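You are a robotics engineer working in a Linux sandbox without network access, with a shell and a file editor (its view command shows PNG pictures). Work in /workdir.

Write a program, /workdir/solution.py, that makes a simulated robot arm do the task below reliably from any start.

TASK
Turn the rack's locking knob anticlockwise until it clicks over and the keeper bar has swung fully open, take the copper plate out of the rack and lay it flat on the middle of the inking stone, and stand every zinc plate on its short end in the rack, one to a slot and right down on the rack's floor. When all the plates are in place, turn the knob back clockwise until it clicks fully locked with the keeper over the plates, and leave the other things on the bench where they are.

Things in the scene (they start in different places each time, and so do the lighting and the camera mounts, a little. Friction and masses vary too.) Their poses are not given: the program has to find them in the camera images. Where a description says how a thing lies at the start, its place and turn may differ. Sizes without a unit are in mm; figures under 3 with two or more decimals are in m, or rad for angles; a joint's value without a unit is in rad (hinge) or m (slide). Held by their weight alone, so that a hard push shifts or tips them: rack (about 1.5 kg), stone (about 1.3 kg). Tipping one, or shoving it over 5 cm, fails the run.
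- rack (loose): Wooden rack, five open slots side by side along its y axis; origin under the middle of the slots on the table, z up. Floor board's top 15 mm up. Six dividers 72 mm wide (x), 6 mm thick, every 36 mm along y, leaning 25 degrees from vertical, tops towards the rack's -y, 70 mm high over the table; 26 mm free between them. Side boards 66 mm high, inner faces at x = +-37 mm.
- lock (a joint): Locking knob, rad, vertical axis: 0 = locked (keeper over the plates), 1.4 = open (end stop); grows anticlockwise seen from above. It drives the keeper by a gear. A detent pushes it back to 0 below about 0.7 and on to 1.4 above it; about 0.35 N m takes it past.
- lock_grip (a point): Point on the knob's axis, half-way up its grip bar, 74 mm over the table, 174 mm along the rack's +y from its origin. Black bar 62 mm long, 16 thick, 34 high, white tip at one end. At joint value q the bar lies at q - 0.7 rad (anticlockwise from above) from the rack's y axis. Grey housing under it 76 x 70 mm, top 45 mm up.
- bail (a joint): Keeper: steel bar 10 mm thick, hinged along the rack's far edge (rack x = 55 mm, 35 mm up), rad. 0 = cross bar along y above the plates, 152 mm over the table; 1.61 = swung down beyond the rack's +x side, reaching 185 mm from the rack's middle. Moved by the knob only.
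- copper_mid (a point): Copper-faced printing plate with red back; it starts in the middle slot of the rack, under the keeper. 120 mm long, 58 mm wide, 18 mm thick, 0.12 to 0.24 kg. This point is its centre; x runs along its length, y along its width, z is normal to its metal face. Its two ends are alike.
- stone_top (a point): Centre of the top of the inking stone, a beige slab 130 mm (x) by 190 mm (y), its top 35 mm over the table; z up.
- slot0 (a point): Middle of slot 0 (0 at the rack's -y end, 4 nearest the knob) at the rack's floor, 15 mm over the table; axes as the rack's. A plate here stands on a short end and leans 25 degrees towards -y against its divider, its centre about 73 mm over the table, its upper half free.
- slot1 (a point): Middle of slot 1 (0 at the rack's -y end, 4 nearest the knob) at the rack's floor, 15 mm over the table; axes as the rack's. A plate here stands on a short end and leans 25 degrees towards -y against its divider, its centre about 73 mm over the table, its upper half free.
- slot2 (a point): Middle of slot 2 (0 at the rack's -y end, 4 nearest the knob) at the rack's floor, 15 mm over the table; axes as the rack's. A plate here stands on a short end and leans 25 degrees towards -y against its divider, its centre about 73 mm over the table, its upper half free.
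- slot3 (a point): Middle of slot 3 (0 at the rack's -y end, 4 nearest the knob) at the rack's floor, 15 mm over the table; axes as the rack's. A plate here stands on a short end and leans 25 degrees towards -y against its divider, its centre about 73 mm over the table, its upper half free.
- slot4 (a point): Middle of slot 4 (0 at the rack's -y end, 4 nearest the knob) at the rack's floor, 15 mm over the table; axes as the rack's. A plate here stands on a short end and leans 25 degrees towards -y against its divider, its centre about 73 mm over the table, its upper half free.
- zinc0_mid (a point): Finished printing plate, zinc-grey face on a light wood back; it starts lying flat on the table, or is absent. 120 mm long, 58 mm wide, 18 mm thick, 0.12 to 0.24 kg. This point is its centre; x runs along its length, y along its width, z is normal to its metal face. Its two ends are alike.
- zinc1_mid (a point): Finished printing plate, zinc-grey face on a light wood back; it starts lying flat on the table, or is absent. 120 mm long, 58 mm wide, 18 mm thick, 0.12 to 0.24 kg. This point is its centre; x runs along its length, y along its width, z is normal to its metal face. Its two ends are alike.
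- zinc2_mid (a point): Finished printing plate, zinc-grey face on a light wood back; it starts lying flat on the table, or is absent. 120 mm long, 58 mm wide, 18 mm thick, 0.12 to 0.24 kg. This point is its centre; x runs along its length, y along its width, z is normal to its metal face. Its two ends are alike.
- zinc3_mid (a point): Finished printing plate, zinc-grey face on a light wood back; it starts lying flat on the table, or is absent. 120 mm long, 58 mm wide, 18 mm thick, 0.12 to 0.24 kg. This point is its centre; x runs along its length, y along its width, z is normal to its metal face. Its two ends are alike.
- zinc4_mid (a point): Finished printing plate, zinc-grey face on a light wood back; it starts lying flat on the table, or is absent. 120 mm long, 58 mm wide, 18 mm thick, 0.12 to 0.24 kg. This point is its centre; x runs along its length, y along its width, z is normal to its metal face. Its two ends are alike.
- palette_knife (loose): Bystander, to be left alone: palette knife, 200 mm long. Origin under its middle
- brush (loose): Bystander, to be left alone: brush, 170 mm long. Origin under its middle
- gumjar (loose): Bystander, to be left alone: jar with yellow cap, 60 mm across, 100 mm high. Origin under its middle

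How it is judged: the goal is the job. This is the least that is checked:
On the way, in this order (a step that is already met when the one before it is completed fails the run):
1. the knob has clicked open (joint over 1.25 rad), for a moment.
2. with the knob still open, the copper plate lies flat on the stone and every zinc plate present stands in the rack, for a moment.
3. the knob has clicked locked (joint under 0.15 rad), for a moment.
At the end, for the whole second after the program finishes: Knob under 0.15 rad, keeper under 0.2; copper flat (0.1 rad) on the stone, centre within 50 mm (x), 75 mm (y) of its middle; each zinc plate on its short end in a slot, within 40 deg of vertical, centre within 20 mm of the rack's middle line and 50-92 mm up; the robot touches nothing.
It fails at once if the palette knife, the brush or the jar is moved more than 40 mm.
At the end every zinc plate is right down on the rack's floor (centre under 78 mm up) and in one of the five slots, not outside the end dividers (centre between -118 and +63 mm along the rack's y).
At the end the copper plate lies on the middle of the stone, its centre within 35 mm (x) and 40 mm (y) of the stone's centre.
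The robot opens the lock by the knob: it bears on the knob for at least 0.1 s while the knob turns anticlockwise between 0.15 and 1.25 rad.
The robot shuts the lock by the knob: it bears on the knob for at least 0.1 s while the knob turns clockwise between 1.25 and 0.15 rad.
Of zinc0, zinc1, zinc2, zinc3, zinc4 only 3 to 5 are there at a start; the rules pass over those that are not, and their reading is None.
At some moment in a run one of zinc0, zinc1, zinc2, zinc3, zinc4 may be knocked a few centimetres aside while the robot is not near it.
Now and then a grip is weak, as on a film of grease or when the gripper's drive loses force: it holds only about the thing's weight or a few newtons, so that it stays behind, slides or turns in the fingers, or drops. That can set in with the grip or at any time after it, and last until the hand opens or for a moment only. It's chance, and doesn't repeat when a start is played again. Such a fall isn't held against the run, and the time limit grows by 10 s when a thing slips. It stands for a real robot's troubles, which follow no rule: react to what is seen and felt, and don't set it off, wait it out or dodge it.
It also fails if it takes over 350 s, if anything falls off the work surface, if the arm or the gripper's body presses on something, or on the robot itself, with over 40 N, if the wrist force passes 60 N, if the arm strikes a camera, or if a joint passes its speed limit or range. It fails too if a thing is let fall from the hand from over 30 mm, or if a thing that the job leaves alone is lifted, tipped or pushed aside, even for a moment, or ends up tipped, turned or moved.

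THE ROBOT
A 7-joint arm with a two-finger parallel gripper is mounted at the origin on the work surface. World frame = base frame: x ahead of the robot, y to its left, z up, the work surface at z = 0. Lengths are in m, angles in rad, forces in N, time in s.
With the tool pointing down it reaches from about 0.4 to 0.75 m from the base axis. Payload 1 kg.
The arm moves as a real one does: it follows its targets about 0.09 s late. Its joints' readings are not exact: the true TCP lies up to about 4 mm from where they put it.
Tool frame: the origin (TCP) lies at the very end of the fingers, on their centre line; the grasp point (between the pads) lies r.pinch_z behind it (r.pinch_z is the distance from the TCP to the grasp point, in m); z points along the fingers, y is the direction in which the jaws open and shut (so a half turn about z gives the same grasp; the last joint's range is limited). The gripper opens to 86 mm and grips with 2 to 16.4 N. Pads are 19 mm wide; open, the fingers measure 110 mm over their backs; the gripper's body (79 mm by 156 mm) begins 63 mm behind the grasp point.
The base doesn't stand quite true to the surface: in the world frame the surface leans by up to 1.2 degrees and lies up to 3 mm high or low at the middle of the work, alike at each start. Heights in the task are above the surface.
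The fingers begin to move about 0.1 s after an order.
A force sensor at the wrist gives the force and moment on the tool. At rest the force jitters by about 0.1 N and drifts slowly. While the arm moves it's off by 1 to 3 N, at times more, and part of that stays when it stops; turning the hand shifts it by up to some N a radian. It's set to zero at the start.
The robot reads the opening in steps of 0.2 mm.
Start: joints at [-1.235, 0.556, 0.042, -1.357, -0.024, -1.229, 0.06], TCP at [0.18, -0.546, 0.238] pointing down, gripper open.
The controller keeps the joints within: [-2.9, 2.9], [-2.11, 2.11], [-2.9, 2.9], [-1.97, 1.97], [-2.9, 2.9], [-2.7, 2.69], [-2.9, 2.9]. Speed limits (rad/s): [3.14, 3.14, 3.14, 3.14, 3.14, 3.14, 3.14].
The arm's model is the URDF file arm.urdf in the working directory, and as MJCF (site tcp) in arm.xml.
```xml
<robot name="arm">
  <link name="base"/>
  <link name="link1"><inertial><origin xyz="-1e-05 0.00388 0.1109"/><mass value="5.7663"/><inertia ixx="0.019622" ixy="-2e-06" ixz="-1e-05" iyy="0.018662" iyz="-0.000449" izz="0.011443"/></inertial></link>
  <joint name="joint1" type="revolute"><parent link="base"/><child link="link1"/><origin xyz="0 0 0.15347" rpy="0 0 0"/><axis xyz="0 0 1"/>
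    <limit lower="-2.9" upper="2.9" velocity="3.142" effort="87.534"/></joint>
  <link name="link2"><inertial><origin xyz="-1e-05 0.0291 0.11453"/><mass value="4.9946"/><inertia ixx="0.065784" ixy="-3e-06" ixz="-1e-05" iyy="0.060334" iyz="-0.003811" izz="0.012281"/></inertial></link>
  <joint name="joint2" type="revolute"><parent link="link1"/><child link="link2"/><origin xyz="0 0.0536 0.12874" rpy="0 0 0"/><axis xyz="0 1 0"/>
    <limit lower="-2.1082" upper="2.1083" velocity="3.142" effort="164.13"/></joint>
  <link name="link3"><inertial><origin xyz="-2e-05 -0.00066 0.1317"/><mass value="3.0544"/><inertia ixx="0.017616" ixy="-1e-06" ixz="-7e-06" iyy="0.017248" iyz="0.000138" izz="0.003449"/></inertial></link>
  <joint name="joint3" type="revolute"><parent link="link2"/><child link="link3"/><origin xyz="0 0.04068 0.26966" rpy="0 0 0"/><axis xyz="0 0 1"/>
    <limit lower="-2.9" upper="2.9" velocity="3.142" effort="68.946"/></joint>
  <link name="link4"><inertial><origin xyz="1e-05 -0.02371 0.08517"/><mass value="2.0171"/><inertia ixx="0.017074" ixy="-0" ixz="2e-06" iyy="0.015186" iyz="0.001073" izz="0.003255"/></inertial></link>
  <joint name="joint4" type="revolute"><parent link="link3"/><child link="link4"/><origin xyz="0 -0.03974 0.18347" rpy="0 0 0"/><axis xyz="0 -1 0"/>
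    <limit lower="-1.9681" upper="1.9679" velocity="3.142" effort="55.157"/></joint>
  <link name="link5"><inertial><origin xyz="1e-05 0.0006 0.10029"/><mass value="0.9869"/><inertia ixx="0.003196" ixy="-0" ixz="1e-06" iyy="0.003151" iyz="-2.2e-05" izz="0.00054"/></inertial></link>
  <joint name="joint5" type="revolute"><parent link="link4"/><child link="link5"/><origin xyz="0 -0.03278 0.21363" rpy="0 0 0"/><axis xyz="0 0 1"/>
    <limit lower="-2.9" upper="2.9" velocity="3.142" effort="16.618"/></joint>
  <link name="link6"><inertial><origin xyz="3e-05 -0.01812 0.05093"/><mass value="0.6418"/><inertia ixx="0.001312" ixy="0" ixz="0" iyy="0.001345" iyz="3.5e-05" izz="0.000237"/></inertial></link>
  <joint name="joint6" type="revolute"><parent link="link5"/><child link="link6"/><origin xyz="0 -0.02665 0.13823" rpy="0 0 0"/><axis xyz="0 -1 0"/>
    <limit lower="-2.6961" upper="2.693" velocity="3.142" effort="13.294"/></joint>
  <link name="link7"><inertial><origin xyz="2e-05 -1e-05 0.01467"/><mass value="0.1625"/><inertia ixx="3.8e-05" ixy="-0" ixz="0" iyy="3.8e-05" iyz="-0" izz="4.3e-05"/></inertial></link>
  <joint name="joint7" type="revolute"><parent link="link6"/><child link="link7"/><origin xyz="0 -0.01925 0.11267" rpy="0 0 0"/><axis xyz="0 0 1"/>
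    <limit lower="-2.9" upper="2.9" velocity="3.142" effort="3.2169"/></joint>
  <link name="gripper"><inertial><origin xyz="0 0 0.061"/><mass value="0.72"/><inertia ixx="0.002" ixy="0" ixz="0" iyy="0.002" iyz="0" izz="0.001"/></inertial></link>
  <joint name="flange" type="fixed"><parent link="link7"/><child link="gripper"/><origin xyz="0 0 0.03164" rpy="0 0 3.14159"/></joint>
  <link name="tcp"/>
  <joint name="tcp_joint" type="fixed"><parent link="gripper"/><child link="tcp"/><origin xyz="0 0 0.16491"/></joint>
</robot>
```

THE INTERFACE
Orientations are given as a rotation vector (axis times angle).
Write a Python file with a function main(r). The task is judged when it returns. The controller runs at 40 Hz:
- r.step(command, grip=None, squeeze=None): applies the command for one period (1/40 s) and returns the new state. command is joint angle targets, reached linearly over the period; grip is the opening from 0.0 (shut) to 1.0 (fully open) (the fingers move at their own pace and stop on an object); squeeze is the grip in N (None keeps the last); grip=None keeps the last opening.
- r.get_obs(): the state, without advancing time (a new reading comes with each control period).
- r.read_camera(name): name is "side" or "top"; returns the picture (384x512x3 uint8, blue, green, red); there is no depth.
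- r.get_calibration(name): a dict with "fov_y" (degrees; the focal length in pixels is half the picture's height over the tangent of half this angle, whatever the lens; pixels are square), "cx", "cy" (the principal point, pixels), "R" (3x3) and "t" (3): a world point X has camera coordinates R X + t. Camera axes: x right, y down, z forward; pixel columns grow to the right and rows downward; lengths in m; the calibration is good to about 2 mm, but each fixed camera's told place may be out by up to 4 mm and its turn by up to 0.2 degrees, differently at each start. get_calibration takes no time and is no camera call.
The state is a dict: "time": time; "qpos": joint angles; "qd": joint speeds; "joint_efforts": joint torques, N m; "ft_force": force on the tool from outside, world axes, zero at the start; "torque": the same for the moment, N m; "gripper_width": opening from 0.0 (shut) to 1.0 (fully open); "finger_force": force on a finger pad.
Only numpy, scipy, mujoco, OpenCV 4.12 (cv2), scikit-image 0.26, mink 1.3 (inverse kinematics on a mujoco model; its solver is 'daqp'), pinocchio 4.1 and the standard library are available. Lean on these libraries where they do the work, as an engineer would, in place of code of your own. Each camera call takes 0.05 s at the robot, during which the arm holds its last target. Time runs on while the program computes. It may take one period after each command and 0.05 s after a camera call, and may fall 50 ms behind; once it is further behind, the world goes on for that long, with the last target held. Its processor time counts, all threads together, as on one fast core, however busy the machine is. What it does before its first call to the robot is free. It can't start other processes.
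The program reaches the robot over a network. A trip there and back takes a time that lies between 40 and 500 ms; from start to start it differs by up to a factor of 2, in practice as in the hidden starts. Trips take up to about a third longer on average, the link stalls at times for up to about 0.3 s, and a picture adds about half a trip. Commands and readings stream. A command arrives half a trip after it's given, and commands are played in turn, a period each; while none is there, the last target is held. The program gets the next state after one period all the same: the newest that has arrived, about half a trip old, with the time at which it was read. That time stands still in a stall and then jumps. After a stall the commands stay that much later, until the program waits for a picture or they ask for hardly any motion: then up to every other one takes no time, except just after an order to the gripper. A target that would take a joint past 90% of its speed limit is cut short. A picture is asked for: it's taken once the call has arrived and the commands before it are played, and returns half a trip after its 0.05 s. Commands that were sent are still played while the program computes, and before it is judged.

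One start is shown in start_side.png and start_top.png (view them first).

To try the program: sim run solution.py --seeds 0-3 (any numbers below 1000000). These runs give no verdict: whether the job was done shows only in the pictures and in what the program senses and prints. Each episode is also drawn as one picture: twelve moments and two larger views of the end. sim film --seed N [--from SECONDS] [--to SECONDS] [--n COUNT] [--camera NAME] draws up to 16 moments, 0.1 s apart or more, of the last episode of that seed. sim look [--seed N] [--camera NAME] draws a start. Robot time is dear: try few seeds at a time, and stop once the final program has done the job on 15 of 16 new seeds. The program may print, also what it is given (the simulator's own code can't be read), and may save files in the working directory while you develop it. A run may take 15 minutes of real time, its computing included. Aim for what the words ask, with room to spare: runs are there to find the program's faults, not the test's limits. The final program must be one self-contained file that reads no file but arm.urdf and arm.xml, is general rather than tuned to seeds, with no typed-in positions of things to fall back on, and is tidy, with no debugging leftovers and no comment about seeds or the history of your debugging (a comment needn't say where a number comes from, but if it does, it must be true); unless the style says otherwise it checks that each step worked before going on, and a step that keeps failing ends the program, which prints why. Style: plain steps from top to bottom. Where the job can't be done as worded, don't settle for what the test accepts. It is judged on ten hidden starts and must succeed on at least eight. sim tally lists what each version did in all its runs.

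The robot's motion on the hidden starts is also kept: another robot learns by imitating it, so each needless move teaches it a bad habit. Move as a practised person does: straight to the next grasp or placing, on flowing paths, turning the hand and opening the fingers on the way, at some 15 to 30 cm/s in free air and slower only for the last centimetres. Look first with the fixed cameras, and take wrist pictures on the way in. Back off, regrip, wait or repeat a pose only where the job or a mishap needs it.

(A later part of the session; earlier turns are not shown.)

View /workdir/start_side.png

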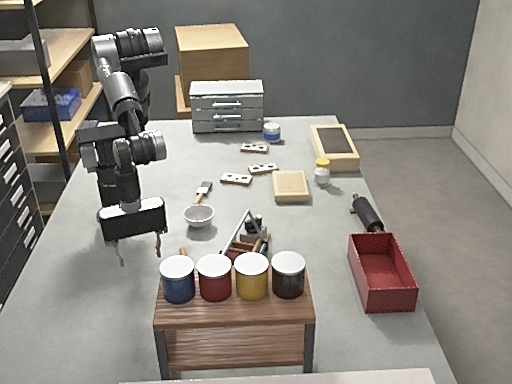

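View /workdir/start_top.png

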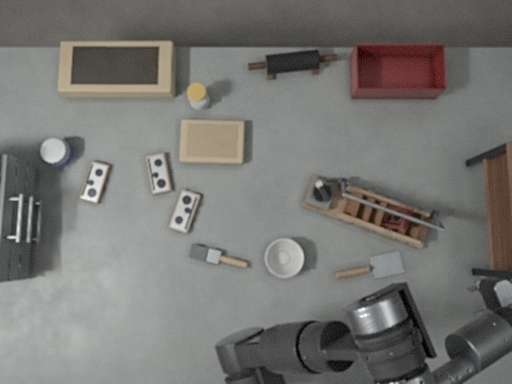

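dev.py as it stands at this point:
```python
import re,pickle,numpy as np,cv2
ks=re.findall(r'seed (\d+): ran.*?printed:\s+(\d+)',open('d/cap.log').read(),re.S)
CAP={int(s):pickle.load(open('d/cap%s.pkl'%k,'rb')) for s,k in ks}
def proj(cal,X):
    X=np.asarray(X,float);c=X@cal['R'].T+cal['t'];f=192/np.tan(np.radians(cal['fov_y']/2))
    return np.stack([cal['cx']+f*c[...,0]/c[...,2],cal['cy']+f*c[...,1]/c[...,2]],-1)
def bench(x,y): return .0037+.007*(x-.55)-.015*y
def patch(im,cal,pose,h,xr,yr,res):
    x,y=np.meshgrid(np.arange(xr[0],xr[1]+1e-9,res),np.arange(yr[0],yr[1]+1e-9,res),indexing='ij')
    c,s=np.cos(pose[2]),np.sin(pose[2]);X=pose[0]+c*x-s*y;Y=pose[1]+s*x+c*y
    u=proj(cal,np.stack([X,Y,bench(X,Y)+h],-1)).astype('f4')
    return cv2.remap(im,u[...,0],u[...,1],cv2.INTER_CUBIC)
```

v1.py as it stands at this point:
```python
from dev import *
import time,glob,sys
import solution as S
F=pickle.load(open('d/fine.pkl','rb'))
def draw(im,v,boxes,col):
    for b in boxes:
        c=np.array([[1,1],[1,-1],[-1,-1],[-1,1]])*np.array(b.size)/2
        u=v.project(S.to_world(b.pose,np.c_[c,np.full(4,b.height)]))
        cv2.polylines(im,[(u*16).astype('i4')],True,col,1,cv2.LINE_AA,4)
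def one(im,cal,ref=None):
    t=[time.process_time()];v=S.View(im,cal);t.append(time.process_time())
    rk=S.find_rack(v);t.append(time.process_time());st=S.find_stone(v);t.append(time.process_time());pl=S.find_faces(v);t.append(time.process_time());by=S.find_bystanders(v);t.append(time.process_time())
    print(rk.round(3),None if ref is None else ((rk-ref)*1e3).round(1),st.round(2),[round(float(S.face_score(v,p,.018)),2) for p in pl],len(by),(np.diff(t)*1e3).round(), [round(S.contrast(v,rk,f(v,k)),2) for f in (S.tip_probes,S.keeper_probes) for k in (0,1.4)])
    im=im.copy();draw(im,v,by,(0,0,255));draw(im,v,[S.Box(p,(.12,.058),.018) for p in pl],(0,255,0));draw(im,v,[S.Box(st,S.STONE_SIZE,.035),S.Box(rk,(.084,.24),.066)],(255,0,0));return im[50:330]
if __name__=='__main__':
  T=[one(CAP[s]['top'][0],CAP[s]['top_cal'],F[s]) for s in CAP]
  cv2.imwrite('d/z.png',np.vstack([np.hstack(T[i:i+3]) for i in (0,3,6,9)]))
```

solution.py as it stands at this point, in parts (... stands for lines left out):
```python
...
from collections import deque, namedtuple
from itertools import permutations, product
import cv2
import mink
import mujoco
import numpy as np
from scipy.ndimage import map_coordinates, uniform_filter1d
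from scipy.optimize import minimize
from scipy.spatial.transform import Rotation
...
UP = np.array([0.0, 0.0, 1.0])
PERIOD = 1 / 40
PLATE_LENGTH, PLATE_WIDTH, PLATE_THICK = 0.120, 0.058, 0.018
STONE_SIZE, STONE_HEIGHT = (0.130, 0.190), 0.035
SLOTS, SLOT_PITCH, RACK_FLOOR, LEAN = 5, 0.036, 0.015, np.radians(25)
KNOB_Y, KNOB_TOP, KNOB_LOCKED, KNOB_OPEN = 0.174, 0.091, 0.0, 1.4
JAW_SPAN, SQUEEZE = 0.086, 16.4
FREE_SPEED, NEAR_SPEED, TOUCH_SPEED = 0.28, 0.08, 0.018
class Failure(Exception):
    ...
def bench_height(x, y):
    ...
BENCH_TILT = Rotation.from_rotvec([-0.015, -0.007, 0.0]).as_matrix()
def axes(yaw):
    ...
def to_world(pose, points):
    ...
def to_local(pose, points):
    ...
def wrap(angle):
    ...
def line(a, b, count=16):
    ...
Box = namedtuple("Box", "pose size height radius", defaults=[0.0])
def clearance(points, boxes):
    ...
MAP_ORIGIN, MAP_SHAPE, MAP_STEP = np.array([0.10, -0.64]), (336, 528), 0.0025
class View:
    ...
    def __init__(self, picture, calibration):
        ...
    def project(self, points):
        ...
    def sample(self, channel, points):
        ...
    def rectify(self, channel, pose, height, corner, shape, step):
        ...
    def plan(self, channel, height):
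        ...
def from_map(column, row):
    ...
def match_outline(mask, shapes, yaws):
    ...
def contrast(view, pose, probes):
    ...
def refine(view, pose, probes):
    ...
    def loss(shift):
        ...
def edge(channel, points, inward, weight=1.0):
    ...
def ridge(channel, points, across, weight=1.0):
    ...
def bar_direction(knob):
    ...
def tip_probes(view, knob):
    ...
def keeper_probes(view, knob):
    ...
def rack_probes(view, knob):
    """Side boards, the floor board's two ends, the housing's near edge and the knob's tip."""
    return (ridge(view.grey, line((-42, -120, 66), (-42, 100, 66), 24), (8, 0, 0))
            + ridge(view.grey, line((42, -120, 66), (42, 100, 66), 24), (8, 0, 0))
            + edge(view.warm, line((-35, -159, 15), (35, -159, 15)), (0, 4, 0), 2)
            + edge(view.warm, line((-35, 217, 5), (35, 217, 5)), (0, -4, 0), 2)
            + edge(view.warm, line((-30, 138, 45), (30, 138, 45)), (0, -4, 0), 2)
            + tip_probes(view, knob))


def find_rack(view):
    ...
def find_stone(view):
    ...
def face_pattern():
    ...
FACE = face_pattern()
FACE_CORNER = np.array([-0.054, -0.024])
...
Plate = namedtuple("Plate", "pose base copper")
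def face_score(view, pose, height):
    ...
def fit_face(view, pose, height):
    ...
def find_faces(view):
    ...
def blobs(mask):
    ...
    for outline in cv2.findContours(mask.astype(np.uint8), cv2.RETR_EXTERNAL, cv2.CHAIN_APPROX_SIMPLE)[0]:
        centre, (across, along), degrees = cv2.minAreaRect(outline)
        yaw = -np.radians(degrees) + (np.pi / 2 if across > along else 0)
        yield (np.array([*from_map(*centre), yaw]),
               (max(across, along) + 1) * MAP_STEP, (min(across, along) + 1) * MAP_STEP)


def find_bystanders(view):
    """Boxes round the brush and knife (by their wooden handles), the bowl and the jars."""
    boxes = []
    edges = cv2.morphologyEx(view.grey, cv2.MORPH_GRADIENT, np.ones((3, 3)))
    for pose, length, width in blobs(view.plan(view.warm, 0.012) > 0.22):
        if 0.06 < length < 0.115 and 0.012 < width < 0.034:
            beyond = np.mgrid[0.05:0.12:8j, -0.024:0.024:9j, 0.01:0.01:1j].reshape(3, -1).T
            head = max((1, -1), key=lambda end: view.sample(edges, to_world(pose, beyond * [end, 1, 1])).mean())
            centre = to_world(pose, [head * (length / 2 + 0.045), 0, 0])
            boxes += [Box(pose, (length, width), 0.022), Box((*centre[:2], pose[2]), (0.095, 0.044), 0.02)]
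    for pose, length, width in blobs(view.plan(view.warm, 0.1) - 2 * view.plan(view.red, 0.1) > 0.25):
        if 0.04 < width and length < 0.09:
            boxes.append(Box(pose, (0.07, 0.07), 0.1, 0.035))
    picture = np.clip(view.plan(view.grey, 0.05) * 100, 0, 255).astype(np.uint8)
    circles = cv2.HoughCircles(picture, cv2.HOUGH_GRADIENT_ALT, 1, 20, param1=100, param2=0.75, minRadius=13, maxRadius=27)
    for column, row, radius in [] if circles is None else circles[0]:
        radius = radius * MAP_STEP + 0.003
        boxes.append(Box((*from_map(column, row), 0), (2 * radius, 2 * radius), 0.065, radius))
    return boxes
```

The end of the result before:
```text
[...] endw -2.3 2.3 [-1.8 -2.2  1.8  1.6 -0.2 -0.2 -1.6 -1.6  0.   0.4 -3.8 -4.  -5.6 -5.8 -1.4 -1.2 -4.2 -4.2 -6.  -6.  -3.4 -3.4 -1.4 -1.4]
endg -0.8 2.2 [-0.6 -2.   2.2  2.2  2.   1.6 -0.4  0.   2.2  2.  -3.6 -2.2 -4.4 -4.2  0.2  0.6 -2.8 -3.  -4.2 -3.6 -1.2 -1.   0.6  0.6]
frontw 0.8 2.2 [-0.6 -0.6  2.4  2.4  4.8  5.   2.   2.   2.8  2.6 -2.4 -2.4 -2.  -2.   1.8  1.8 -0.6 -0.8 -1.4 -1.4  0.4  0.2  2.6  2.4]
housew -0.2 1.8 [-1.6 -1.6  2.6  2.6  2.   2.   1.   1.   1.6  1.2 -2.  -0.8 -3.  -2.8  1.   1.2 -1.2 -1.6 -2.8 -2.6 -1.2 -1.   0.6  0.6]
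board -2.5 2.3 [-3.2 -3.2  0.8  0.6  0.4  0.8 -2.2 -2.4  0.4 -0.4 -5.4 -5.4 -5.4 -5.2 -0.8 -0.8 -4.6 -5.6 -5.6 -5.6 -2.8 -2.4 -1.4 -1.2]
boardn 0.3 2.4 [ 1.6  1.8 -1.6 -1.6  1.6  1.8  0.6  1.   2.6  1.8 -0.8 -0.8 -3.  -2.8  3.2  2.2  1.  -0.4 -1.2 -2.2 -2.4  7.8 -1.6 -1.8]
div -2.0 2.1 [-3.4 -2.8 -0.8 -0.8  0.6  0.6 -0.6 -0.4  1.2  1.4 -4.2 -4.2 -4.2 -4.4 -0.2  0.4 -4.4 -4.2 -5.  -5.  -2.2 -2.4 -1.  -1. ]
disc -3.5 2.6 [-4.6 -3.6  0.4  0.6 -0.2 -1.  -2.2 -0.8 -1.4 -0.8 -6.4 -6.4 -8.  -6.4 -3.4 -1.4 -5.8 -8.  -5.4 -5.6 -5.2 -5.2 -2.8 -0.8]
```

```bash
cd /workdir; python - <<'E'
s=open('solution.py').read()
s=s.replace('''line((-35, -159, 15), (35, -159, 15)), (0, 4, 0), 2)''','''line((-35, -160, 15), (35, -160, 15)), (0, 3, 0), 2)''')
s=s.replace('''line((-35, 217, 5), (35, 217, 5)), (0, -4, 0), 2)''','''line((-35, 219, 5), (35, 219, 5)), (0, -3, 0), 2)''')
s=s.replace('''line((-30, 138, 45), (30, 138, 45)), (0, -4, 0), 2)''','''line((-30, 139, 45), (30, 139, 45)), (0, -3, 0), 2)''')
s=s[:s.index('def find_bystanders')]
s+='''def find_bystanders(view):
    """Boxes round the brush and knife (found by their wooden handles), the jars and the bowl."""
    boxes = []
    edges = cv2.morphologyEx(view.grey, cv2.MORPH_GRADIENT, np.ones((3, 3)))
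    beyond = np.mgrid[0.05:0.12:8j, -0.028:0.028:15j, 0.01:0.01:1j].reshape(3, -1).T
    for pose, length, width in blobs(view.plan(view.warm, 0.012) > 0.22):
        if 0.06 < length < 0.115 and 0.012 < width < 0.034:
            outline = [np.percentile(view.sample(edges, to_world(pose, beyond * [end, 1, 1])).reshape(8, -1).max(1), 25)
                       for end in (1, -1)]
            head = to_world(pose, [np.sign(outline[0] - outline[1]) * (length / 2 + 0.045), 0, 0])
            boxes += [Box(pose, (length, width), 0.022), Box((*head[:2], pose[2]), (0.095, 0.044), 0.02)]
    yellow = view.plan(view.warm - 2 * view.red, 0.1) > 0.16
    blue = view.plan(view.warm, 0.04) < -0.2
    for mask, size, height in ((yellow, 0.066, 0.1), (blue, 0.12, 0.08)):
        boxes += [Box(pose, (size, size), height, size / 2) for pose, length, _ in blobs(mask) if 0.035 < length < 0.1]
    picture = np.clip(view.plan(view.grey, 0.05) * 100, 0, 255).astype(np.uint8)
    rims = cv2.HoughCircles(picture, cv2.HOUGH_GRADIENT_ALT, 1, 40, param1=100, param2=0.85, minRadius=19, maxRadius=26)
    for column, row, radius in [] if rims is None else rims[0]:
        size = 2 * radius * MAP_STEP + 0.006
        boxes.append(Box((*from_map(column, row), 0), (size, size), 0.06, size / 2))
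    return boxes


# ---------------------------------------------------------------- the arm

# A point on a path: joint angles, the speed on the way to it, how widely its corner is
# rounded, and the jaw gap to take up on the way to it.
Way = namedtuple("Way", "q speed blend gap", defaults=[FREE_SPEED, 0.0, None])


class Arm:
    """Inverse kinematics, smooth timed paths that stop on contact, and the gripper."""

    ACCELERATION = 0.8
    TURN_LENGTH = 0.2  # a radian of any joint takes as long as this much travel

    def __init__(self, robot):
        self.robot = robot
        self.model = mujoco.MjModel.from_xml_path("arm.xml")
        self.model.jnt_range[:] += [0.05, -0.05]
        self.data = mujoco.MjData(self.model)
        self.configuration = mink.Configuration(self.model)
        self.reach_task = mink.FrameTask("tcp", "site", 1.0, 0.3, lm_damping=1e-2)
        self.posture_task = mink.PostureTask(self.model, cost=np.array([0, 0, 0.004, 0, 0.002, 0, 0]))
        self.posture_task.set_target(np.zeros(7))
        self.limits = [mink.ConfigurationLimit(self.model)]
        self.state = robot.get_obs()
        self.q = np.array(self.state["qpos"])
        self.gap = JAW_SPAN
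        self.forces = deque(maxlen=20)

    def pose(self, q):
        """Grasp point and hand axes at these joint angles."""
        self.data.qpos[:] = q
        mujoco.mj_kinematics(self.model, self.data)
        hand = self.data.site_xmat[0].reshape(3, 3).copy()
        return self.data.site_xpos[0] - self.robot.pinch_z * hand[:, 2], hand

    def solve(self, point, hand, seed=None):
        """Joint angles that put the grasp point there with these hand axes, or None."""
        if seed is None:
            bearing = np.arctan2(point[1], point[0])
            twist = wrap(bearing - np.arctan2(-hand[0, 1], hand[1, 1]) + np.pi)
            seed = np.array([bearing, 0.6, 0, -1.4, 0, -1.1, np.clip(twist, -2.8, 2.8)])
        self.configuration.update(seed)
        self.reach_task.set_target(mink.SE3.from_rotation_and_translation(
            mink.SO3.from_matrix(hand), point + self.robot.pinch_z * hand[:, 2]))
        for _ in range(30):
            step = mink.solve_ik(self.configuration, [self.reach_task, self.posture_task], 1.0, "daqp", 1e-5,
                                 limits=self.limits)
            size = np.abs(step).max()
            self.configuration.integrate_inplace(step / max(1.0, 2 * size), 1.0)
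            if size < 1e-3:
                break
        error = self.reach_task.compute_error(self.configuration)
        reached = np.linalg.norm(error[:3]) < 0.001 and np.linalg.norm(error[3:]) < 0.01
        return self.configuration.q.copy() if reached else None

    def route(self, stops, seed=None):
        """Ways through stops (point, hand, speed, blend, gap), or None if one is out of reach."""
        ways = []
        for point, hand, *rest in stops:
            seed = self.solve(point, hand, seed)
            if seed is None:
                return None
            ways.append(Way(seed, *rest))
        return ways

    def distance(self, qs):
        """Path length between successive joint vectors, counting joint turns as travel."""
        points = np.array([self.pose(q)[0] for q in qs])
        travel = np.linalg.norm(np.diff(points, axis=0), axis=1)
        return np.maximum(travel, self.TURN_LENGTH * np.abs(np.diff(qs, axis=0)).max(1)) + 1e-7, points

    def trajectory(self, ways):
        """Joint targets, one per period, and the index of the way each is heading for."""
        corners = np.array([self.q] + [way.q for way in ways])
        legs, _ = self.distance(corners)
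        cut = np.array([0.0] + [way.blend for way in ways[:-1]] + [0.0])
        for i, leg in enumerate(legs):
            cut[i:i + 2] *= min(1.0, 0.98 * leg / (cut[i] + cut[i + 1] + 1e-9))
        path, heading = [corners[0]], [0]
        for i, leg in enumerate(legs):
            slope = (corners[i + 1] - corners[i]) / leg
            start, end = corners[i] + cut[i] * slope, corners[i + 1] - cut[i + 1] * slope
            count = 2 + int(min(40, (leg - cut[i] - cut[i + 1]) / 0.003))
            path += list(np.linspace(start, end, count + 1)[1:])
            heading += [i] * count
            if cut[i + 1] > 0:
                leave = corners[i + 1] + cut[i + 1] * (corners[i + 2] - corners[i + 1]) / legs[i + 1]
                t = np.linspace(0, 1, 17)[1:, None]
                path += list((1 - t) ** 2 * end + 2 * t * (1 - t) * corners[i + 1] + t ** 2 * leave)
                heading += [i] * 8 + [i + 1] * 8
        path, heading = np.array(path), np.array(heading)

        lengths, points = self.distance(path)
        tangents = np.c_[np.diff(points, axis=0), 0.5 * self.TURN_LENGTH * np.diff(path, axis=0)] / lengths[:, None]
        bend = np.linalg.norm(np.diff(tangents, axis=0), axis=1) / np.maximum((lengths[1:] + lengths[:-1]) / 2, 0.002)
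        speed = np.array([ways[i].speed for i in heading])
        speed[1:-1] = np.minimum(np.minimum(speed[1:-1], speed[2:]), np.sqrt(1.5 * self.ACCELERATION / (bend + 1e-6)))
        speed[[0, -1]] = 0
        for i, length in enumerate(lengths):
            speed[i + 1] = min(speed[i + 1], np.sqrt(speed[i] ** 2 + 2 * self.ACCELERATION * length))
        for i, length in reversed(list(enumerate(lengths))):
            speed[i] = min(speed[i], np.sqrt(speed[i + 1] ** 2 + 2 * self.ACCELERATION * length))
        times = np.r_[0, np.cumsum(2 * lengths / (speed[1:] + speed[:-1]))]
        ticks = np.arange(-PERIOD, times[-1] + 3 * PERIOD, PERIOD)
        targets = np.array([np.interp(ticks, times, joint) for joint in path.T]).T
        return uniform_filter1d(targets, 5, axis=0, mode="nearest"), heading[np.searchsorted(times[:-1], ticks)]

    def step(self):
        self.state = self.robot.step(self.q, grip=self.gap / JAW_SPAN, squeeze=SQUEEZE)
        self.forces.append(self.state["ft_force"])

    def wait(self, seconds):
        for _ in range(round(seconds / PERIOD)):
            self.step()

    def width(self):
        return self.state["gripper_width"] * JAW_SPAN

    def force_rise(self):
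        """The change of force over the last half second; the sensor's slow drift drops out."""
        if len(self.forces) < self.forces.maxlen:
            return np.zeros(3)
        forces = np.array(self.forces)
        return forces[-2:].mean(0) - np.median(forces[:8], axis=0)

    def move(self, ways, feel=None, holding=False):
        """Follow the ways. Returns "done", or why it stopped: "touch", "bump" or "lost".

        `feel` is the direction in which a surface may push back on the last way.
        """
        targets, heading = self.trajectory(ways)
        self.forces.clear()
        for q, i in zip(targets, heading):
            self.q = q
            self.gap = self.gap if ways[i].gap is None else ways[i].gap
            self.step()
            outcome = self.watch(feel if i == len(ways) - 1 else None, holding)
            if outcome:
                return outcome
        for _ in range(0 if feel is None else 12):
            self.step()
            outcome = self.watch(feel, holding)
            if outcome:
                return outcome
        return "done"

    def watch(self, feel, holding):
        if holding and self.width() < PLATE_WIDTH - 0.012:
            return "lost"
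        rise = self.force_rise()
        touched = feel is not None and rise @ feel > 4.5
        if not touched and np.linalg.norm(rise) < 15:
            return None
        self.contact = np.array(self.state["qpos"])
        for self.q in np.linspace(self.q, self.contact, 5)[1:]:
            self.step()
        return "touch" if touched else "bump"

    def close(self):
        """Shut the jaws and return the gap at which they stop."""
        self.gap = 0.0
        widths = deque(maxlen=4)
        for _ in range(60):
            self.step()
            widths.append(self.width())
            stopped = len(widths) == 4 and np.ptp(widths) < 0.0005
            if stopped and (self.state["finger_force"] > 1 or widths[-1] < 0.003):
                break
        return self.width()

    def look(self, camera="top"):
        return View(self.robot.read_camera(camera), self.robot.get_calibration(camera))


# ---------------------------------------------------------------- holding a plate

GRIP_REACH = 0.023   # grasp point from the plate's centre, towards the end that will be on top
GRIP_RISE = 0.0085   # grasp point from the plate's mid-plane, towards its upper face
SEAT = 0.066         # a seated plate's centre, along the slot from the middle of its floor
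SEAT_SIDE = -0.0043  # and across the slot, as it leans on its divider

# The hand leans by `tilt` towards the held end; `flip` picks one of the two half turns.
Grip = namedtuple("Grip", "tilt flip")
GRIPS = [Grip(np.radians(tilt), flip) for flip in (1, -1) for tilt in (40, 32, 48, 24, 56, 16)]


def hold(grip, centre, along, normal):
    """Grasp point and hand axes for a plate with this centre, held end and upper face."""
    z = -np.cos(grip.tilt) * normal - np.sin(grip.tilt) * along
    x = grip.flip * (np.cos(grip.tilt) * along - np.sin(grip.tilt) * normal)
    return centre + GRIP_REACH * along + GRIP_RISE * normal, np.c_[x, np.cross(z, x), z]


def hold_flat(grip, pose, base):
    """Hold on a plate lying at this pose on something `base` high, by the end at its +x."""
    return hold(grip, to_world(pose, [0, 0, base + PLATE_THICK / 2]), axes(pose[2])[:, 0], axes(pose[2])[:, 2])


def slot_frame(rack, slot):
    """Middle of a slot's floor, the direction out of the slot, and the one across it."""
    return (to_world(rack, [0, (slot - 2) * SLOT_PITCH, RACK_FLOOR]),
            axes(rack[2]) @ [0, -np.sin(LEAN), np.cos(LEAN)], axes(rack[2]) @ [0, np.cos(LEAN), np.sin(LEAN)])


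def hold_in_slot(grip, rack, slot, raised=0.0, side=SEAT_SIDE):
    floor, out, across = slot_frame(rack, slot)
    return hold(grip, floor + (SEAT + raised) * out + side * across, out, across)


def hand_outline(point, hand, gap):
    """Points on the fingers, the gripper's body, the bracket on its -x side and the wrist."""
    fingers = [(x, side * (gap / 2 + y), z) for side in (-1, 1) for x in (-0.0095, 0.0095)
               for y, z in ((0, 0.0115), (0.007, 0.0115), (0, -0.01), (0.009, -0.01), (0.012, -0.04))]
    body = product((-0.022, 0.022), np.linspace(-0.078, 0.078, 7), (-0.063, -0.1, -0.135))
    bracket = product((-0.057, -0.04), (-0.025, 0, 0.025), (-0.066, -0.095))
    wrist = product((-0.035, 0.035), (-0.035, 0.035), (-0.18, -0.24))
    return point + np.array([*fingers, *body, *bracket, *wrist]) @ hand.T


def rack_boxes(rack):
    """The rack with its keeper open: slots, knob housing, knob and keeper."""
    parts = [((0, -0.01), (0.1, 0.29), 0.07), ((0, KNOB_Y), (0.1, 0.09), 0.045),
             ((0, KNOB_Y), (0.064, 0.064), KNOB_TOP, 0.03), ((0.12, -0.01), (0.13, 0.3), 0.09)]
    return [Box((*to_world(rack, [*centre, 0])[:2], rack[2]), *rest) for centre, *rest in parts]


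def plate_box(plate):
    return Box(plate.pose, (PLATE_LENGTH, PLATE_WIDTH), plate.base + PLATE_THICK)


def at_height(point, height):
    return np.array([point[0], point[1], bench_height(point[0], point[1]) + height])


def descent(point, hand, gap):
    """From a hover straight down round a flat plate, slowly once the fingers could touch it."""
    return [(point + 0.115 * UP, hand, FREE_SPEED, 0.08, gap), (point + 0.02 * UP, hand, FREE_SPEED, 0.0, gap),
            (point, hand, 0.035)]


def insertion(grip, rack, slot):
    """Over the slot, in past the lower of its two dividers, then down along the other."""
    point, hand = hold_in_slot(grip, rack, slot, 0.071, 0.012)
    return [(point + 0.055 * UP, hand, FREE_SPEED, 0.05), (point, hand, 0.15, 0.006),
            (*hold_in_slot(grip, rack, slot, 0.051, -0.003), 0.06, 0.006),
            (*hold_in_slot(grip, rack, slot, 0.011, -0.002), NEAR_SPEED),
            (*hold_in_slot(grip, rack, slot, -0.016, -0.002), TOUCH_SPEED)]


def withdrawal(arm, gap=None):
    """Back out along the fingers and up, clear of everything but the shut keeper."""
    point, hand = arm.pose(arm.q)
    clear = point - 0.045 * hand[:, 2]
    above = at_height(clear, max(clear[2] + 0.04, 0.15))
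    return (arm.route([(clear, hand, FREE_SPEED, 0.03), (above, hand, FREE_SPEED, 0.08, gap)], arm.q)
            or arm.route([(point + 0.08 * UP, hand, FREE_SPEED, 0.04)], arm.q) or [])


# ---------------------------------------------------------------- first draft of the steps

def log(arm, *a):
    print(f"{arm.state['time']:.1f}", *[np.round(x, 4) if isinstance(x, (np.ndarray, float)) else x for x in a])


def knob_hold(rack, knob, tilt=np.radians(14)):
    bar = axes(rack[2]) @ bar_direction(knob)
    up = axes(rack[2])[:, 2]
    z = -np.cos(tilt) * up - np.sin(tilt) * bar
    x = np.sin(tilt) * up - np.cos(tilt) * bar
    return to_world(rack, [0, KNOB_Y, 0.078]) + 0.006 * bar, np.c_[x, np.cross(z, x), z]


def turn_knob(arm, rack, start, end, lead):
    point, hand = knob_hold(rack, start)
    ways = arm.route([(at_height(point, 0.2 if start == 0 else 0.16), hand, FREE_SPEED, 0.06, 0.05), (point + 0.025 * UP, hand, FREE_SPEED), (point, hand, 0.06)])
    log(arm, "knob", arm.move(lead + ways, feel=UP))
    log(arm, "closed", arm.close(), arm.state["finger_force"], arm.force_rise())
    ways = arm.route([(*knob_hold(rack, k), 0.22, 0.02) for k in np.linspace(start, end, 9)[1:]], arm.q)
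    log(arm, "turn", arm.move(ways))
    arm.gap = 0.045
    arm.wait(0.15)
    v = arm.look()
    log(arm, "keeper", [round(float(contrast(v, rack, keeper_probes(v, k))), 2) for k in (0, 1.4)])


def main(r):
    arm = Arm(r)
    view = arm.look()
    rack, stone, plates, by = find_rack(view), find_stone(view), find_faces(view), find_bystanders(view)
    rack0 = rack
    log(arm, rack, stone, len(plates))
    turn_knob(arm, rack, 0.0, 1.4, [])
    for grip in GRIPS:
        point, hand = hold_in_slot(grip, rack, 2)
        reach = arm.route([(point - 0.075 * hand[:, 2], hand, FREE_SPEED, 0.04, 0.082), (point - 0.03 * hand[:, 2], hand, FREE_SPEED), (point, hand, 0.06)])
        lie = np.array([stone[0], stone[1], wrap(stone[2] - np.pi / 2)])
        p2, h2 = hold_flat(grip, lie, STONE_HEIGHT)
        lay = arm.route([(p2 + 0.13 * UP, h2, FREE_SPEED, 0.09), (p2 + 0.011 * UP, h2, FREE_SPEED), (p2 - 0.014 * UP, h2, 0.014)])
        if reach and lay:
            break
    log(arm, grip, arm.move(withdrawal(arm) + reach))
    log(arm, "closed", arm.close(), arm.state["finger_force"], arm.force_rise())
    pg, hg = arm.pose(arm.state["qpos"])
    log(arm, "at", hg.T @ (pg - point))
    p3, h3 = hold_in_slot(grip, rack, 2, 0.068)
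    out = arm.route([(*hold_in_slot(grip, rack, 2, 0.035), 0.12), (p3, h3, 0.15, 0.015), (p3 + 0.05 * UP + [0, 0.02, 0], h3, FREE_SPEED, 0.04)], arm.q)
    log(arm, "lay", arm.move(out + lay, feel=UP, holding=True))
    pc, hc = arm.pose(arm.contact)
    log(arm, "contact", (pc - p2) * 1e3)
    dn = (pc - p2)[2]
    arm.gap = 0.082
    arm.wait(0.1)
    view = arm.look()
    log(arm, "faces", len(find_faces(view)))
    shift = np.array([0, -np.clip(dn, -0.008, 0.008) / np.cos(LEAN), 0])
    for slot in range(len(plates)):
        best = None
        for k, pose in enumerate(plates):
            boxes = by + rack_boxes(rack) + [Box(stone, STONE_SIZE, STONE_HEIGHT)] + [Box(p, (.12, .058), .018) for j, p in enumerate(plates) if j != k]
            for end, grip in product((0, np.pi), GRIPS):
                point, hand = hold_flat(grip, pose + [0, 0, end], 0)
                c = clearance(hand_outline(point, hand, 0.082), boxes)
                cost = abs(wrap(pose[2] + end + np.pi / 2)) * 0.3 + abs(grip.tilt - 0.7) + (grip.flip < 0) * 0.6 + 100 * max(0, 0.012 - c)
                best = (best or []) + [(cost, k, grip, point, hand, c)]
        for cost, k, grip, point, hand, c in sorted(best, key=lambda b: b[0]):
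            down = arm.route(descent(point, hand, 0.082))
            if down and arm.route(insertion(grip, rack, slot)):
                break
        log(arm, "plate", plates.pop(k), grip, c, arm.move(withdrawal(arm) + down, feel=UP))
        arm.gap = 0.0
        arm.wait(0.1)
        view = arm.look()
        log(arm, "closed", arm.close(), arm.state["finger_force"], arm.force_rise())
        rack = refine(view, rack, rack_probes(view, 1.4))
        log(arm, "rack moved", (rack - rack0) * 1e3)
        lift = arm.route([(point + 0.15 * UP, hand, FREE_SPEED, 0.1)], arm.q) or [Way(down[0].q, FREE_SPEED, 0.08)]
        ins = arm.route(insertion(grip, rack + shift, slot))
        if HOVER:
            arm.move(lift, holding=True); arm.look(); arm.look("side")
            arm.move(ins[:1], holding=True); arm.look(); arm.look("side")
            lift, ins = [], ins[1:]
        res = arm.move(lift + ins, feel=slot_frame(rack, slot)[1], holding=True)
        _, o, a = slot_frame(rack, slot)
        d = arm.pose(arm.contact)[0] - hold_in_slot(grip, rack + shift, slot)[0]
        log(arm, "insert", res, d @ o * 1e3, d @ a * 1e3, arm.state["ft_force"])
        arm.gap = 0.078
        arm.wait(0.1)
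        view = arm.look()
        log(arm, "faces", len(find_faces(view)))
    turn_knob(arm, rack + shift, 1.4, 0.0, withdrawal(arm))
    arm.move(withdrawal(arm))
    arm.look()


HOVER = True
'''
open('solution.py','w').write(s)
E
cat > harness.txt <<'E'


# ---- development recorder
import pickle as _pk, time as _tm, traceback as _tb
_main = main
class _Rec:
    def __init__(s, r): s.r = r; s.pinch_z = r.pinch_z; s.L = []; s.I = []; s.t = _tm.process_time(); s.weak = None
    def get_obs(s): return s.r.get_obs()
    def get_calibration(s, n): return s.r.get_calibration(n)
    def read_camera(s, n):
        im = s.r.read_camera(n); s.I.append((len(s.L), n, im, s.r.get_obs())); s.t = _tm.process_time(); return im
    def step(s, q, grip=None, squeeze=None):
        dt = _tm.process_time() - s.t
        if s.weak: squeeze = s.weak(s, q, grip, squeeze)
        o = s.r.step(q, grip=grip, squeeze=squeeze); s.L.append((np.array(q), grip, o, dt)); s.t = _tm.process_time(); return o
def main(r):
    w = _Rec(r); w.weak = globals().get('_weak'); cal = {c: r.get_calibration(c) for c in ('top', 'side')}
    k = '%06d' % (abs(cal['top']['t'][0]) * 1e7 % 1e6); print('key', k)
    try: _main(w)
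    except Exception: print(_tb.format_exc())
    finally: _pk.dump((w.L, w.I, cal), open('/workdir/d/run%s.pkl' % k, 'wb'))
E
cat > go.sh <<'E'
cat solution.py harness.txt $2 > devrun.py; sim run devrun.py --seeds $1 | tee d/last.log; cat d/last.log >> d/all.log
E
cat > fake.py <<'E'
# kinematic stand-in for catching coding errors
from dev import *
import solution as S,sys
class R:
    pinch_z=.0115
    def __init__(s,k):s.k=k;s.q=np.array([-1.235,0.556,0.042,-1.357,-0.024,-1.229,0.06]);s.t=0;s.g=1;s.Q=[]
    def get_obs(s):return dict(time=s.t,qpos=s.q,ft_force=np.zeros(3),gripper_width=s.g,finger_force=5.)
    def step(s,q,grip,squeeze):s.q=q;s.t+=.025;s.g=max(grip,.67);s.Q.append(q);return s.get_obs()
    def read_camera(s,n):return CAP[s.k][n][0]
    def get_calibration(s,n):return CAP[s.k][n+'_cal']
if __name__=='__main__':
  S.Arm.contact=property(lambda s:s.q);S.HOVER=False
  for k in CAP:
    r=R(k)
    if k>0:S.log=lambda *a:None
    try:S.main(r)
    except Exception as e:
        import traceback;print(traceback.format_exc()[-400:])
    Q=np.array(r.Q);print(k,r.t,abs(np.diff(Q,axis=0)).max(0).round(3)*40,abs(np.diff(Q,2,axis=0)).max()*1600)
E
python fake.py; python v1.py >/dev/null
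```

View /workdir/d/z.png

```text
0.0 [ 0.4098 -0.3534  0.0219] [ 0.5612  0.1312 -0.0873] 3
3.1 knob done
3.2 closed 0.0576 5.0 [0. 0. 0.]
6.0 turn done
6.2 keeper [0.98, 0.0]
8.8 Grip(tilt=np.float64(0.6981317007977318), flip=1) done
8.9 closed 0.0576 5.0 [0. 0. 0.]
8.9 at [ 0. -0. -0.]
14.5 lay done
14.5 contact [ 4.40000e-03 -2.90000e-03 -1.39974e+01]
14.6 faces 3
17.2 plate [ 0.575  -0.0715 -1.5261] Grip(tilt=np.float64(0.6981317007977318), flip=1) 0.0168 done
17.4 closed 0.0576 5.0 [0. 0. 0.]
17.4 rack moved [-0.5238  0.6504  0.2606]
22.8 insert done -15.9926 2.2968 [0. 0. 0.]
22.9 faces 3
28.0 plate [0.4882 0.4205 1.655 ] Grip(tilt=np.float64(0.6981317007977318), flip=1) 0.0665 done
28.2 closed 0.0576 5.0 [0. 0. 0.]
28.2 rack moved [-0.4997  0.6095  0.5532]
35.2 insert done -15.9914 2.297 [0. 0. 0.]
35.3 faces 3
40.2 plate [ 0.2851  0.3325 -2.556 ] Grip(tilt=np.float64(0.6981317007977318), flip=1) 0.068 done
40.4 closed 0.0576 5.0 [0. 0. 0.]
40.4 rack moved [-0.5231  0.6401  0.5431]
47.3 insert done -15.9902 2.2976 [0. 0. 0.]
47.4 faces 3
50.6 knob done
50.7 closed 0.0576 5.0 [0. 0. 0.]
53.5 turn done
53.7 keeper [1.0, -0.01]
0 54.44999999999798 [0.68 0.68 0.68 0.56 1.4  0.72 1.4 ] 5.404508482106962
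1 50.89999999999818 [0.92 0.84 0.8  0.84 1.4  0.84 1.4 ] 7.127656319981135
2 49.64999999999825 [0.6  0.8  0.6  0.48 1.4  0.56 1.2 ] 5.058114381266621
3 50.999999999998174 [0.76 0.72 0.56 0.84 1.24 0.72 1.4 ] 6.29883186642779
4 64.39999999999752 [0.56 0.56 0.12 0.4  0.6  0.68 1.4 ] 5.12875103050856
5 71.7999999999992 [0.64 0.64 0.64 0.8  0.8  0.68 1.4 ] 6.263810058113117
6 71.19999999999906 [0.64 0.68 0.6  0.68 1.4  0.84 1.4 ] 5.935948629448973
7 61.024999999997604 [0.84 0.68 0.68 0.8  0.72 0.92 1.4 ] 5.8979617121851735
8 72.99999999999947 [0.72 0.72 0.76 0.68 1.4  0.88 1.4 ] 6.321243864961623
9 65.69999999999781 [0.72 0.8  0.76 1.32 1.4  0.84 1.4 ] 6.384746849344047
10 47.299999999998384 [0.52 0.84 0.56 1.12 1.4  1.12 1.4 ] 5.446405896032047
11 64.82499999999762 [0.6  1.16 0.84 0.8  1.4  0.8  1.4 ] 5.155899847684431
```

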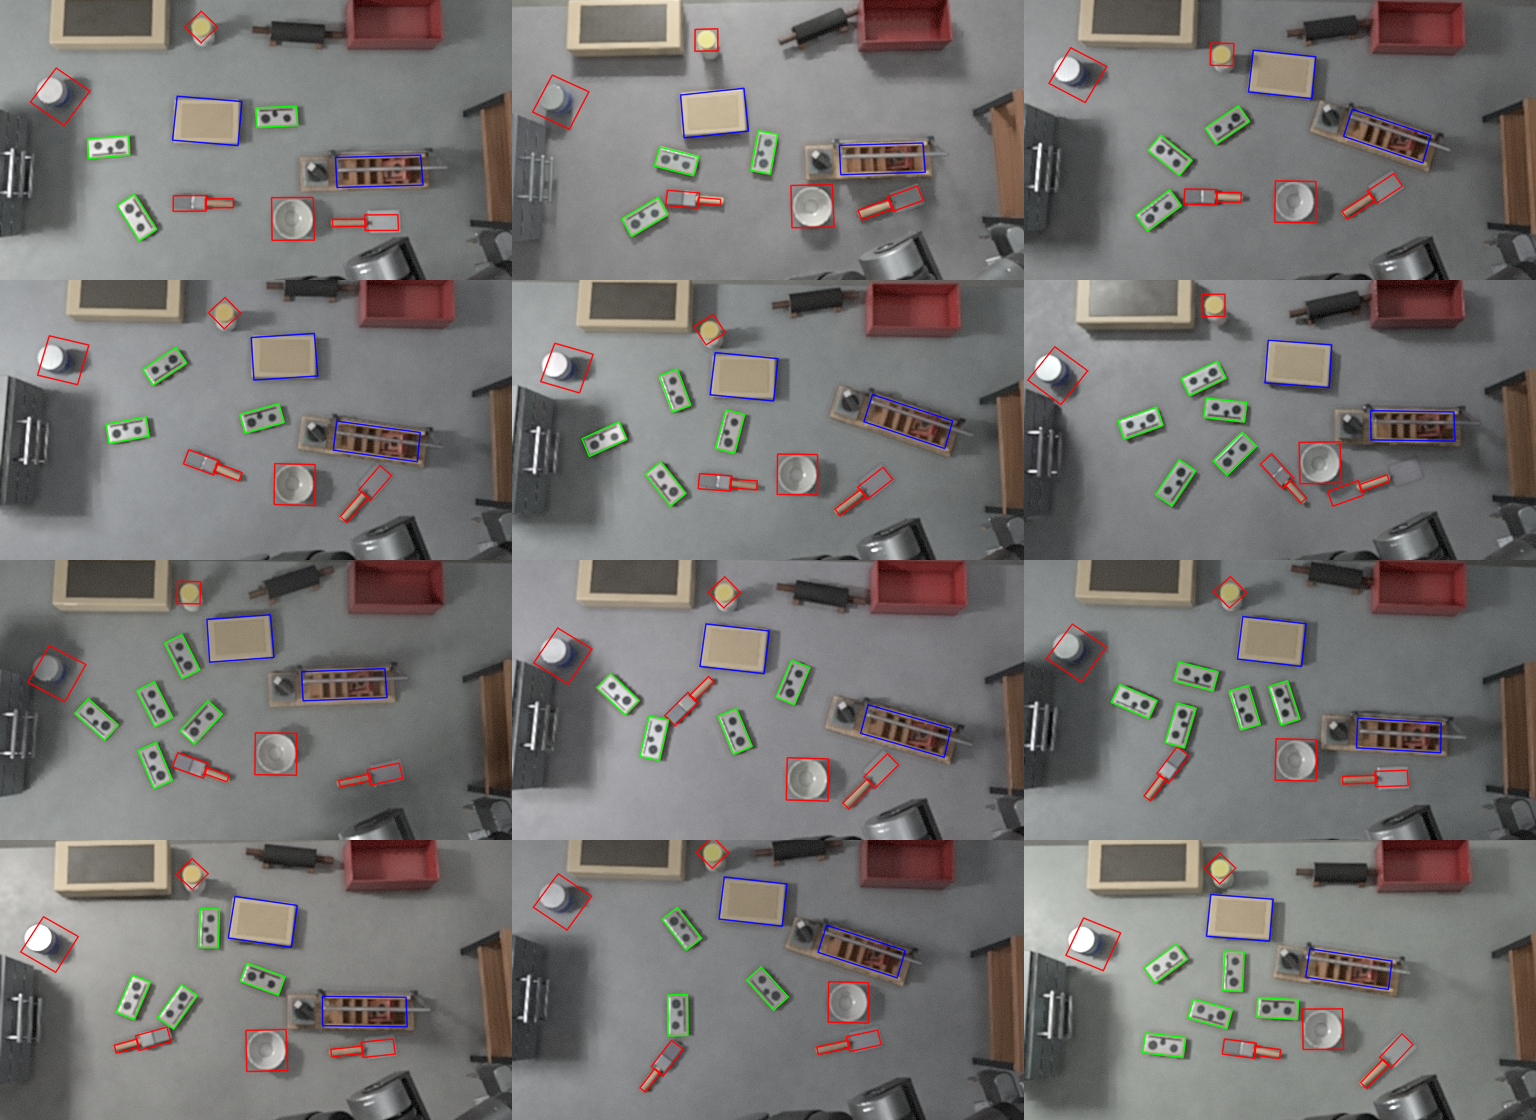

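```bash
cd /workdir; sed -i 's/0.2 if start == 0/0.21 if start == 0/' solution.py; bash go.sh 0,2
```

```text
seed 0: ran (65.34 s, 0.55 s of it while the program computed)
  peaks (forces smoothed over 0.04 s; joint_speed as a share of its limit): {'wrist_N': 31.67, 'joint_speed': 0.45}
  printed:
    key 026373
    0.0 [ 0.4098 -0.3534  0.0219] [ 0.5612  0.1312 -0.0873] 3
    3.6 knob done
    4.2 closed 0.016 16.3736 [ 1.3758 -1.3412 -0.6503]
    7.0 turn done
    7.2 keeper [-0.03, 0.25]
    10.2 Grip(tilt=np.float64(0.6981317007977318), flip=1) done
    10.8 closed 0.0579 16.3976 [-1.135  -0.4768  1.1682]
    10.8 at [0.0004 0.0007 0.0002]
    15.0 lay touch
    15.0 contact [1.1986 0.6874 5.6411]
    15.1 faces 2
    18.2 plate [ 0.575  -0.0715 -1.5261] Grip(tilt=np.float64(0.6981317007977318), flip=1) 0.0168 done
    18.8 closed 0.0581 16.3561 [-0.0527 -0.159   0.0733]
    18.8 rack moved [ -0.3703   2.7052 -27.6023]
    26.2 insert touch -2.898 1.3421 [-0.2225 -2.0671  6.1352]
    26.3 faces 3
    32.0 plate [0.4882 0.4205 1.655 ] Grip(tilt=np.float64(0.6981317007977318), flip=1) 0.0665 done
    32.6 closed 0.0581 16.3786 [-0.0565 -0.0871  0.0236]
    32.6 rack moved [ -0.3552   0.3422 -24.4913]
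    40.3 insert bump 57.8644 -2.2895 [-1.2013 -6.9901 21.1348]
    40.4 faces 2
    46.0 plate [ 0.2851  0.3325 -2.556 ] Grip(tilt=np.float64(0.6981317007977318), flip=1) 0.068 done
    46.6 closed 0.0581 16.3935 [ 0.2231 -0.1346 -0.213 ]
    46.6 rack moved [ -0.3614   0.3733 -24.2182]
    55.3 insert touch 2.5949 1.4158 [ 0.1261 -1.9499  7.0777]
    55.4 faces 1
    58.8 knob done
    59.4 closed 0.016 16.3987 [-0.021  -0.2844  0.2497]
    62.1 turn done
    62.3 keeper [1.02, -0.01]
seed 2: ran (60.95 s, 0.61 s of it while the program computed)
  peaks (forces smoothed over 0.04 s; joint_speed as a share of its limit): {'wrist_N': 15.13, 'joint_speed': 0.44}
  printed:
    key 082599
    0.0 [ 0.5201 -0.3196 -0.3098] [ 0.7062 -0.0138 -0.0873] 3
    4.0 knob done
    4.7 closed 0.016 16.3487 [ 0.3534 -0.3755 -1.0275]
    6.2 turn done
    6.3 keeper [-0.01, 0.02]
    8.8 Grip(tilt=np.float64(0.6981317007977318), flip=1) done
    9.4 closed 0.0577 16.3977 [ 0.0353 -0.1837  0.5899]
    9.4 at [0.     0.0001 0.0002]
    13.0 lay touch
    13.0 contact [1.1301 0.4043 6.5572]
    13.1 faces 4
    16.4 plate [0.5521 0.1479 2.1964] Grip(tilt=np.float64(0.6981317007977318), flip=1) 0.028 done
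    16.9 closed 0.0583 16.2676 [ 0.1715 -0.0068 -0.0942]
    16.9 rack moved [  2.5149  -1.6129 -16.8018]
    24.6 insert touch 1.5627 2.4315 [-0.0587  3.6711 10.2407]
    24.8 faces 3
    30.1 plate [ 0.2967  0.3395 -0.9028] Grip(tilt=np.float64(0.6981317007977318), flip=1) 0.0257 done
    30.6 closed 0.0583 16.3339 [0.2425 0.3011 0.2213]
    30.6 rack moved [  2.4244  -2.7342 -14.6878]
    38.9 insert touch 2.1592 1.6225 [-2.0074  0.5408  9.7426]
    39.0 faces 2
    44.1 plate [ 0.4578  0.3144 -2.222 ] Grip(tilt=np.float64(0.5585053606381855), flip=1) 0.0393 done
    44.7 closed 0.0583 16.3367 [-0.1875  0.5224 -0.1518]
    44.7 rack moved [  2.7146  -2.7806 -11.2099]
    52.9 insert touch -2.2502 2.0148 [-1.8606  1.0734  9.5138]
    53.0 faces 1
    55.8 knob done
    56.4 closed 0.016 16.3653 [-2.3164 -0.7291  2.6918]
    57.9 turn done
    58.1 keeper [0.57, 0.01]
seed 0 drawn, picture: /workdir/pics/film_17_0.png
seed 2 drawn, picture: /workdir/pics/film_17_2.png
2 run
```

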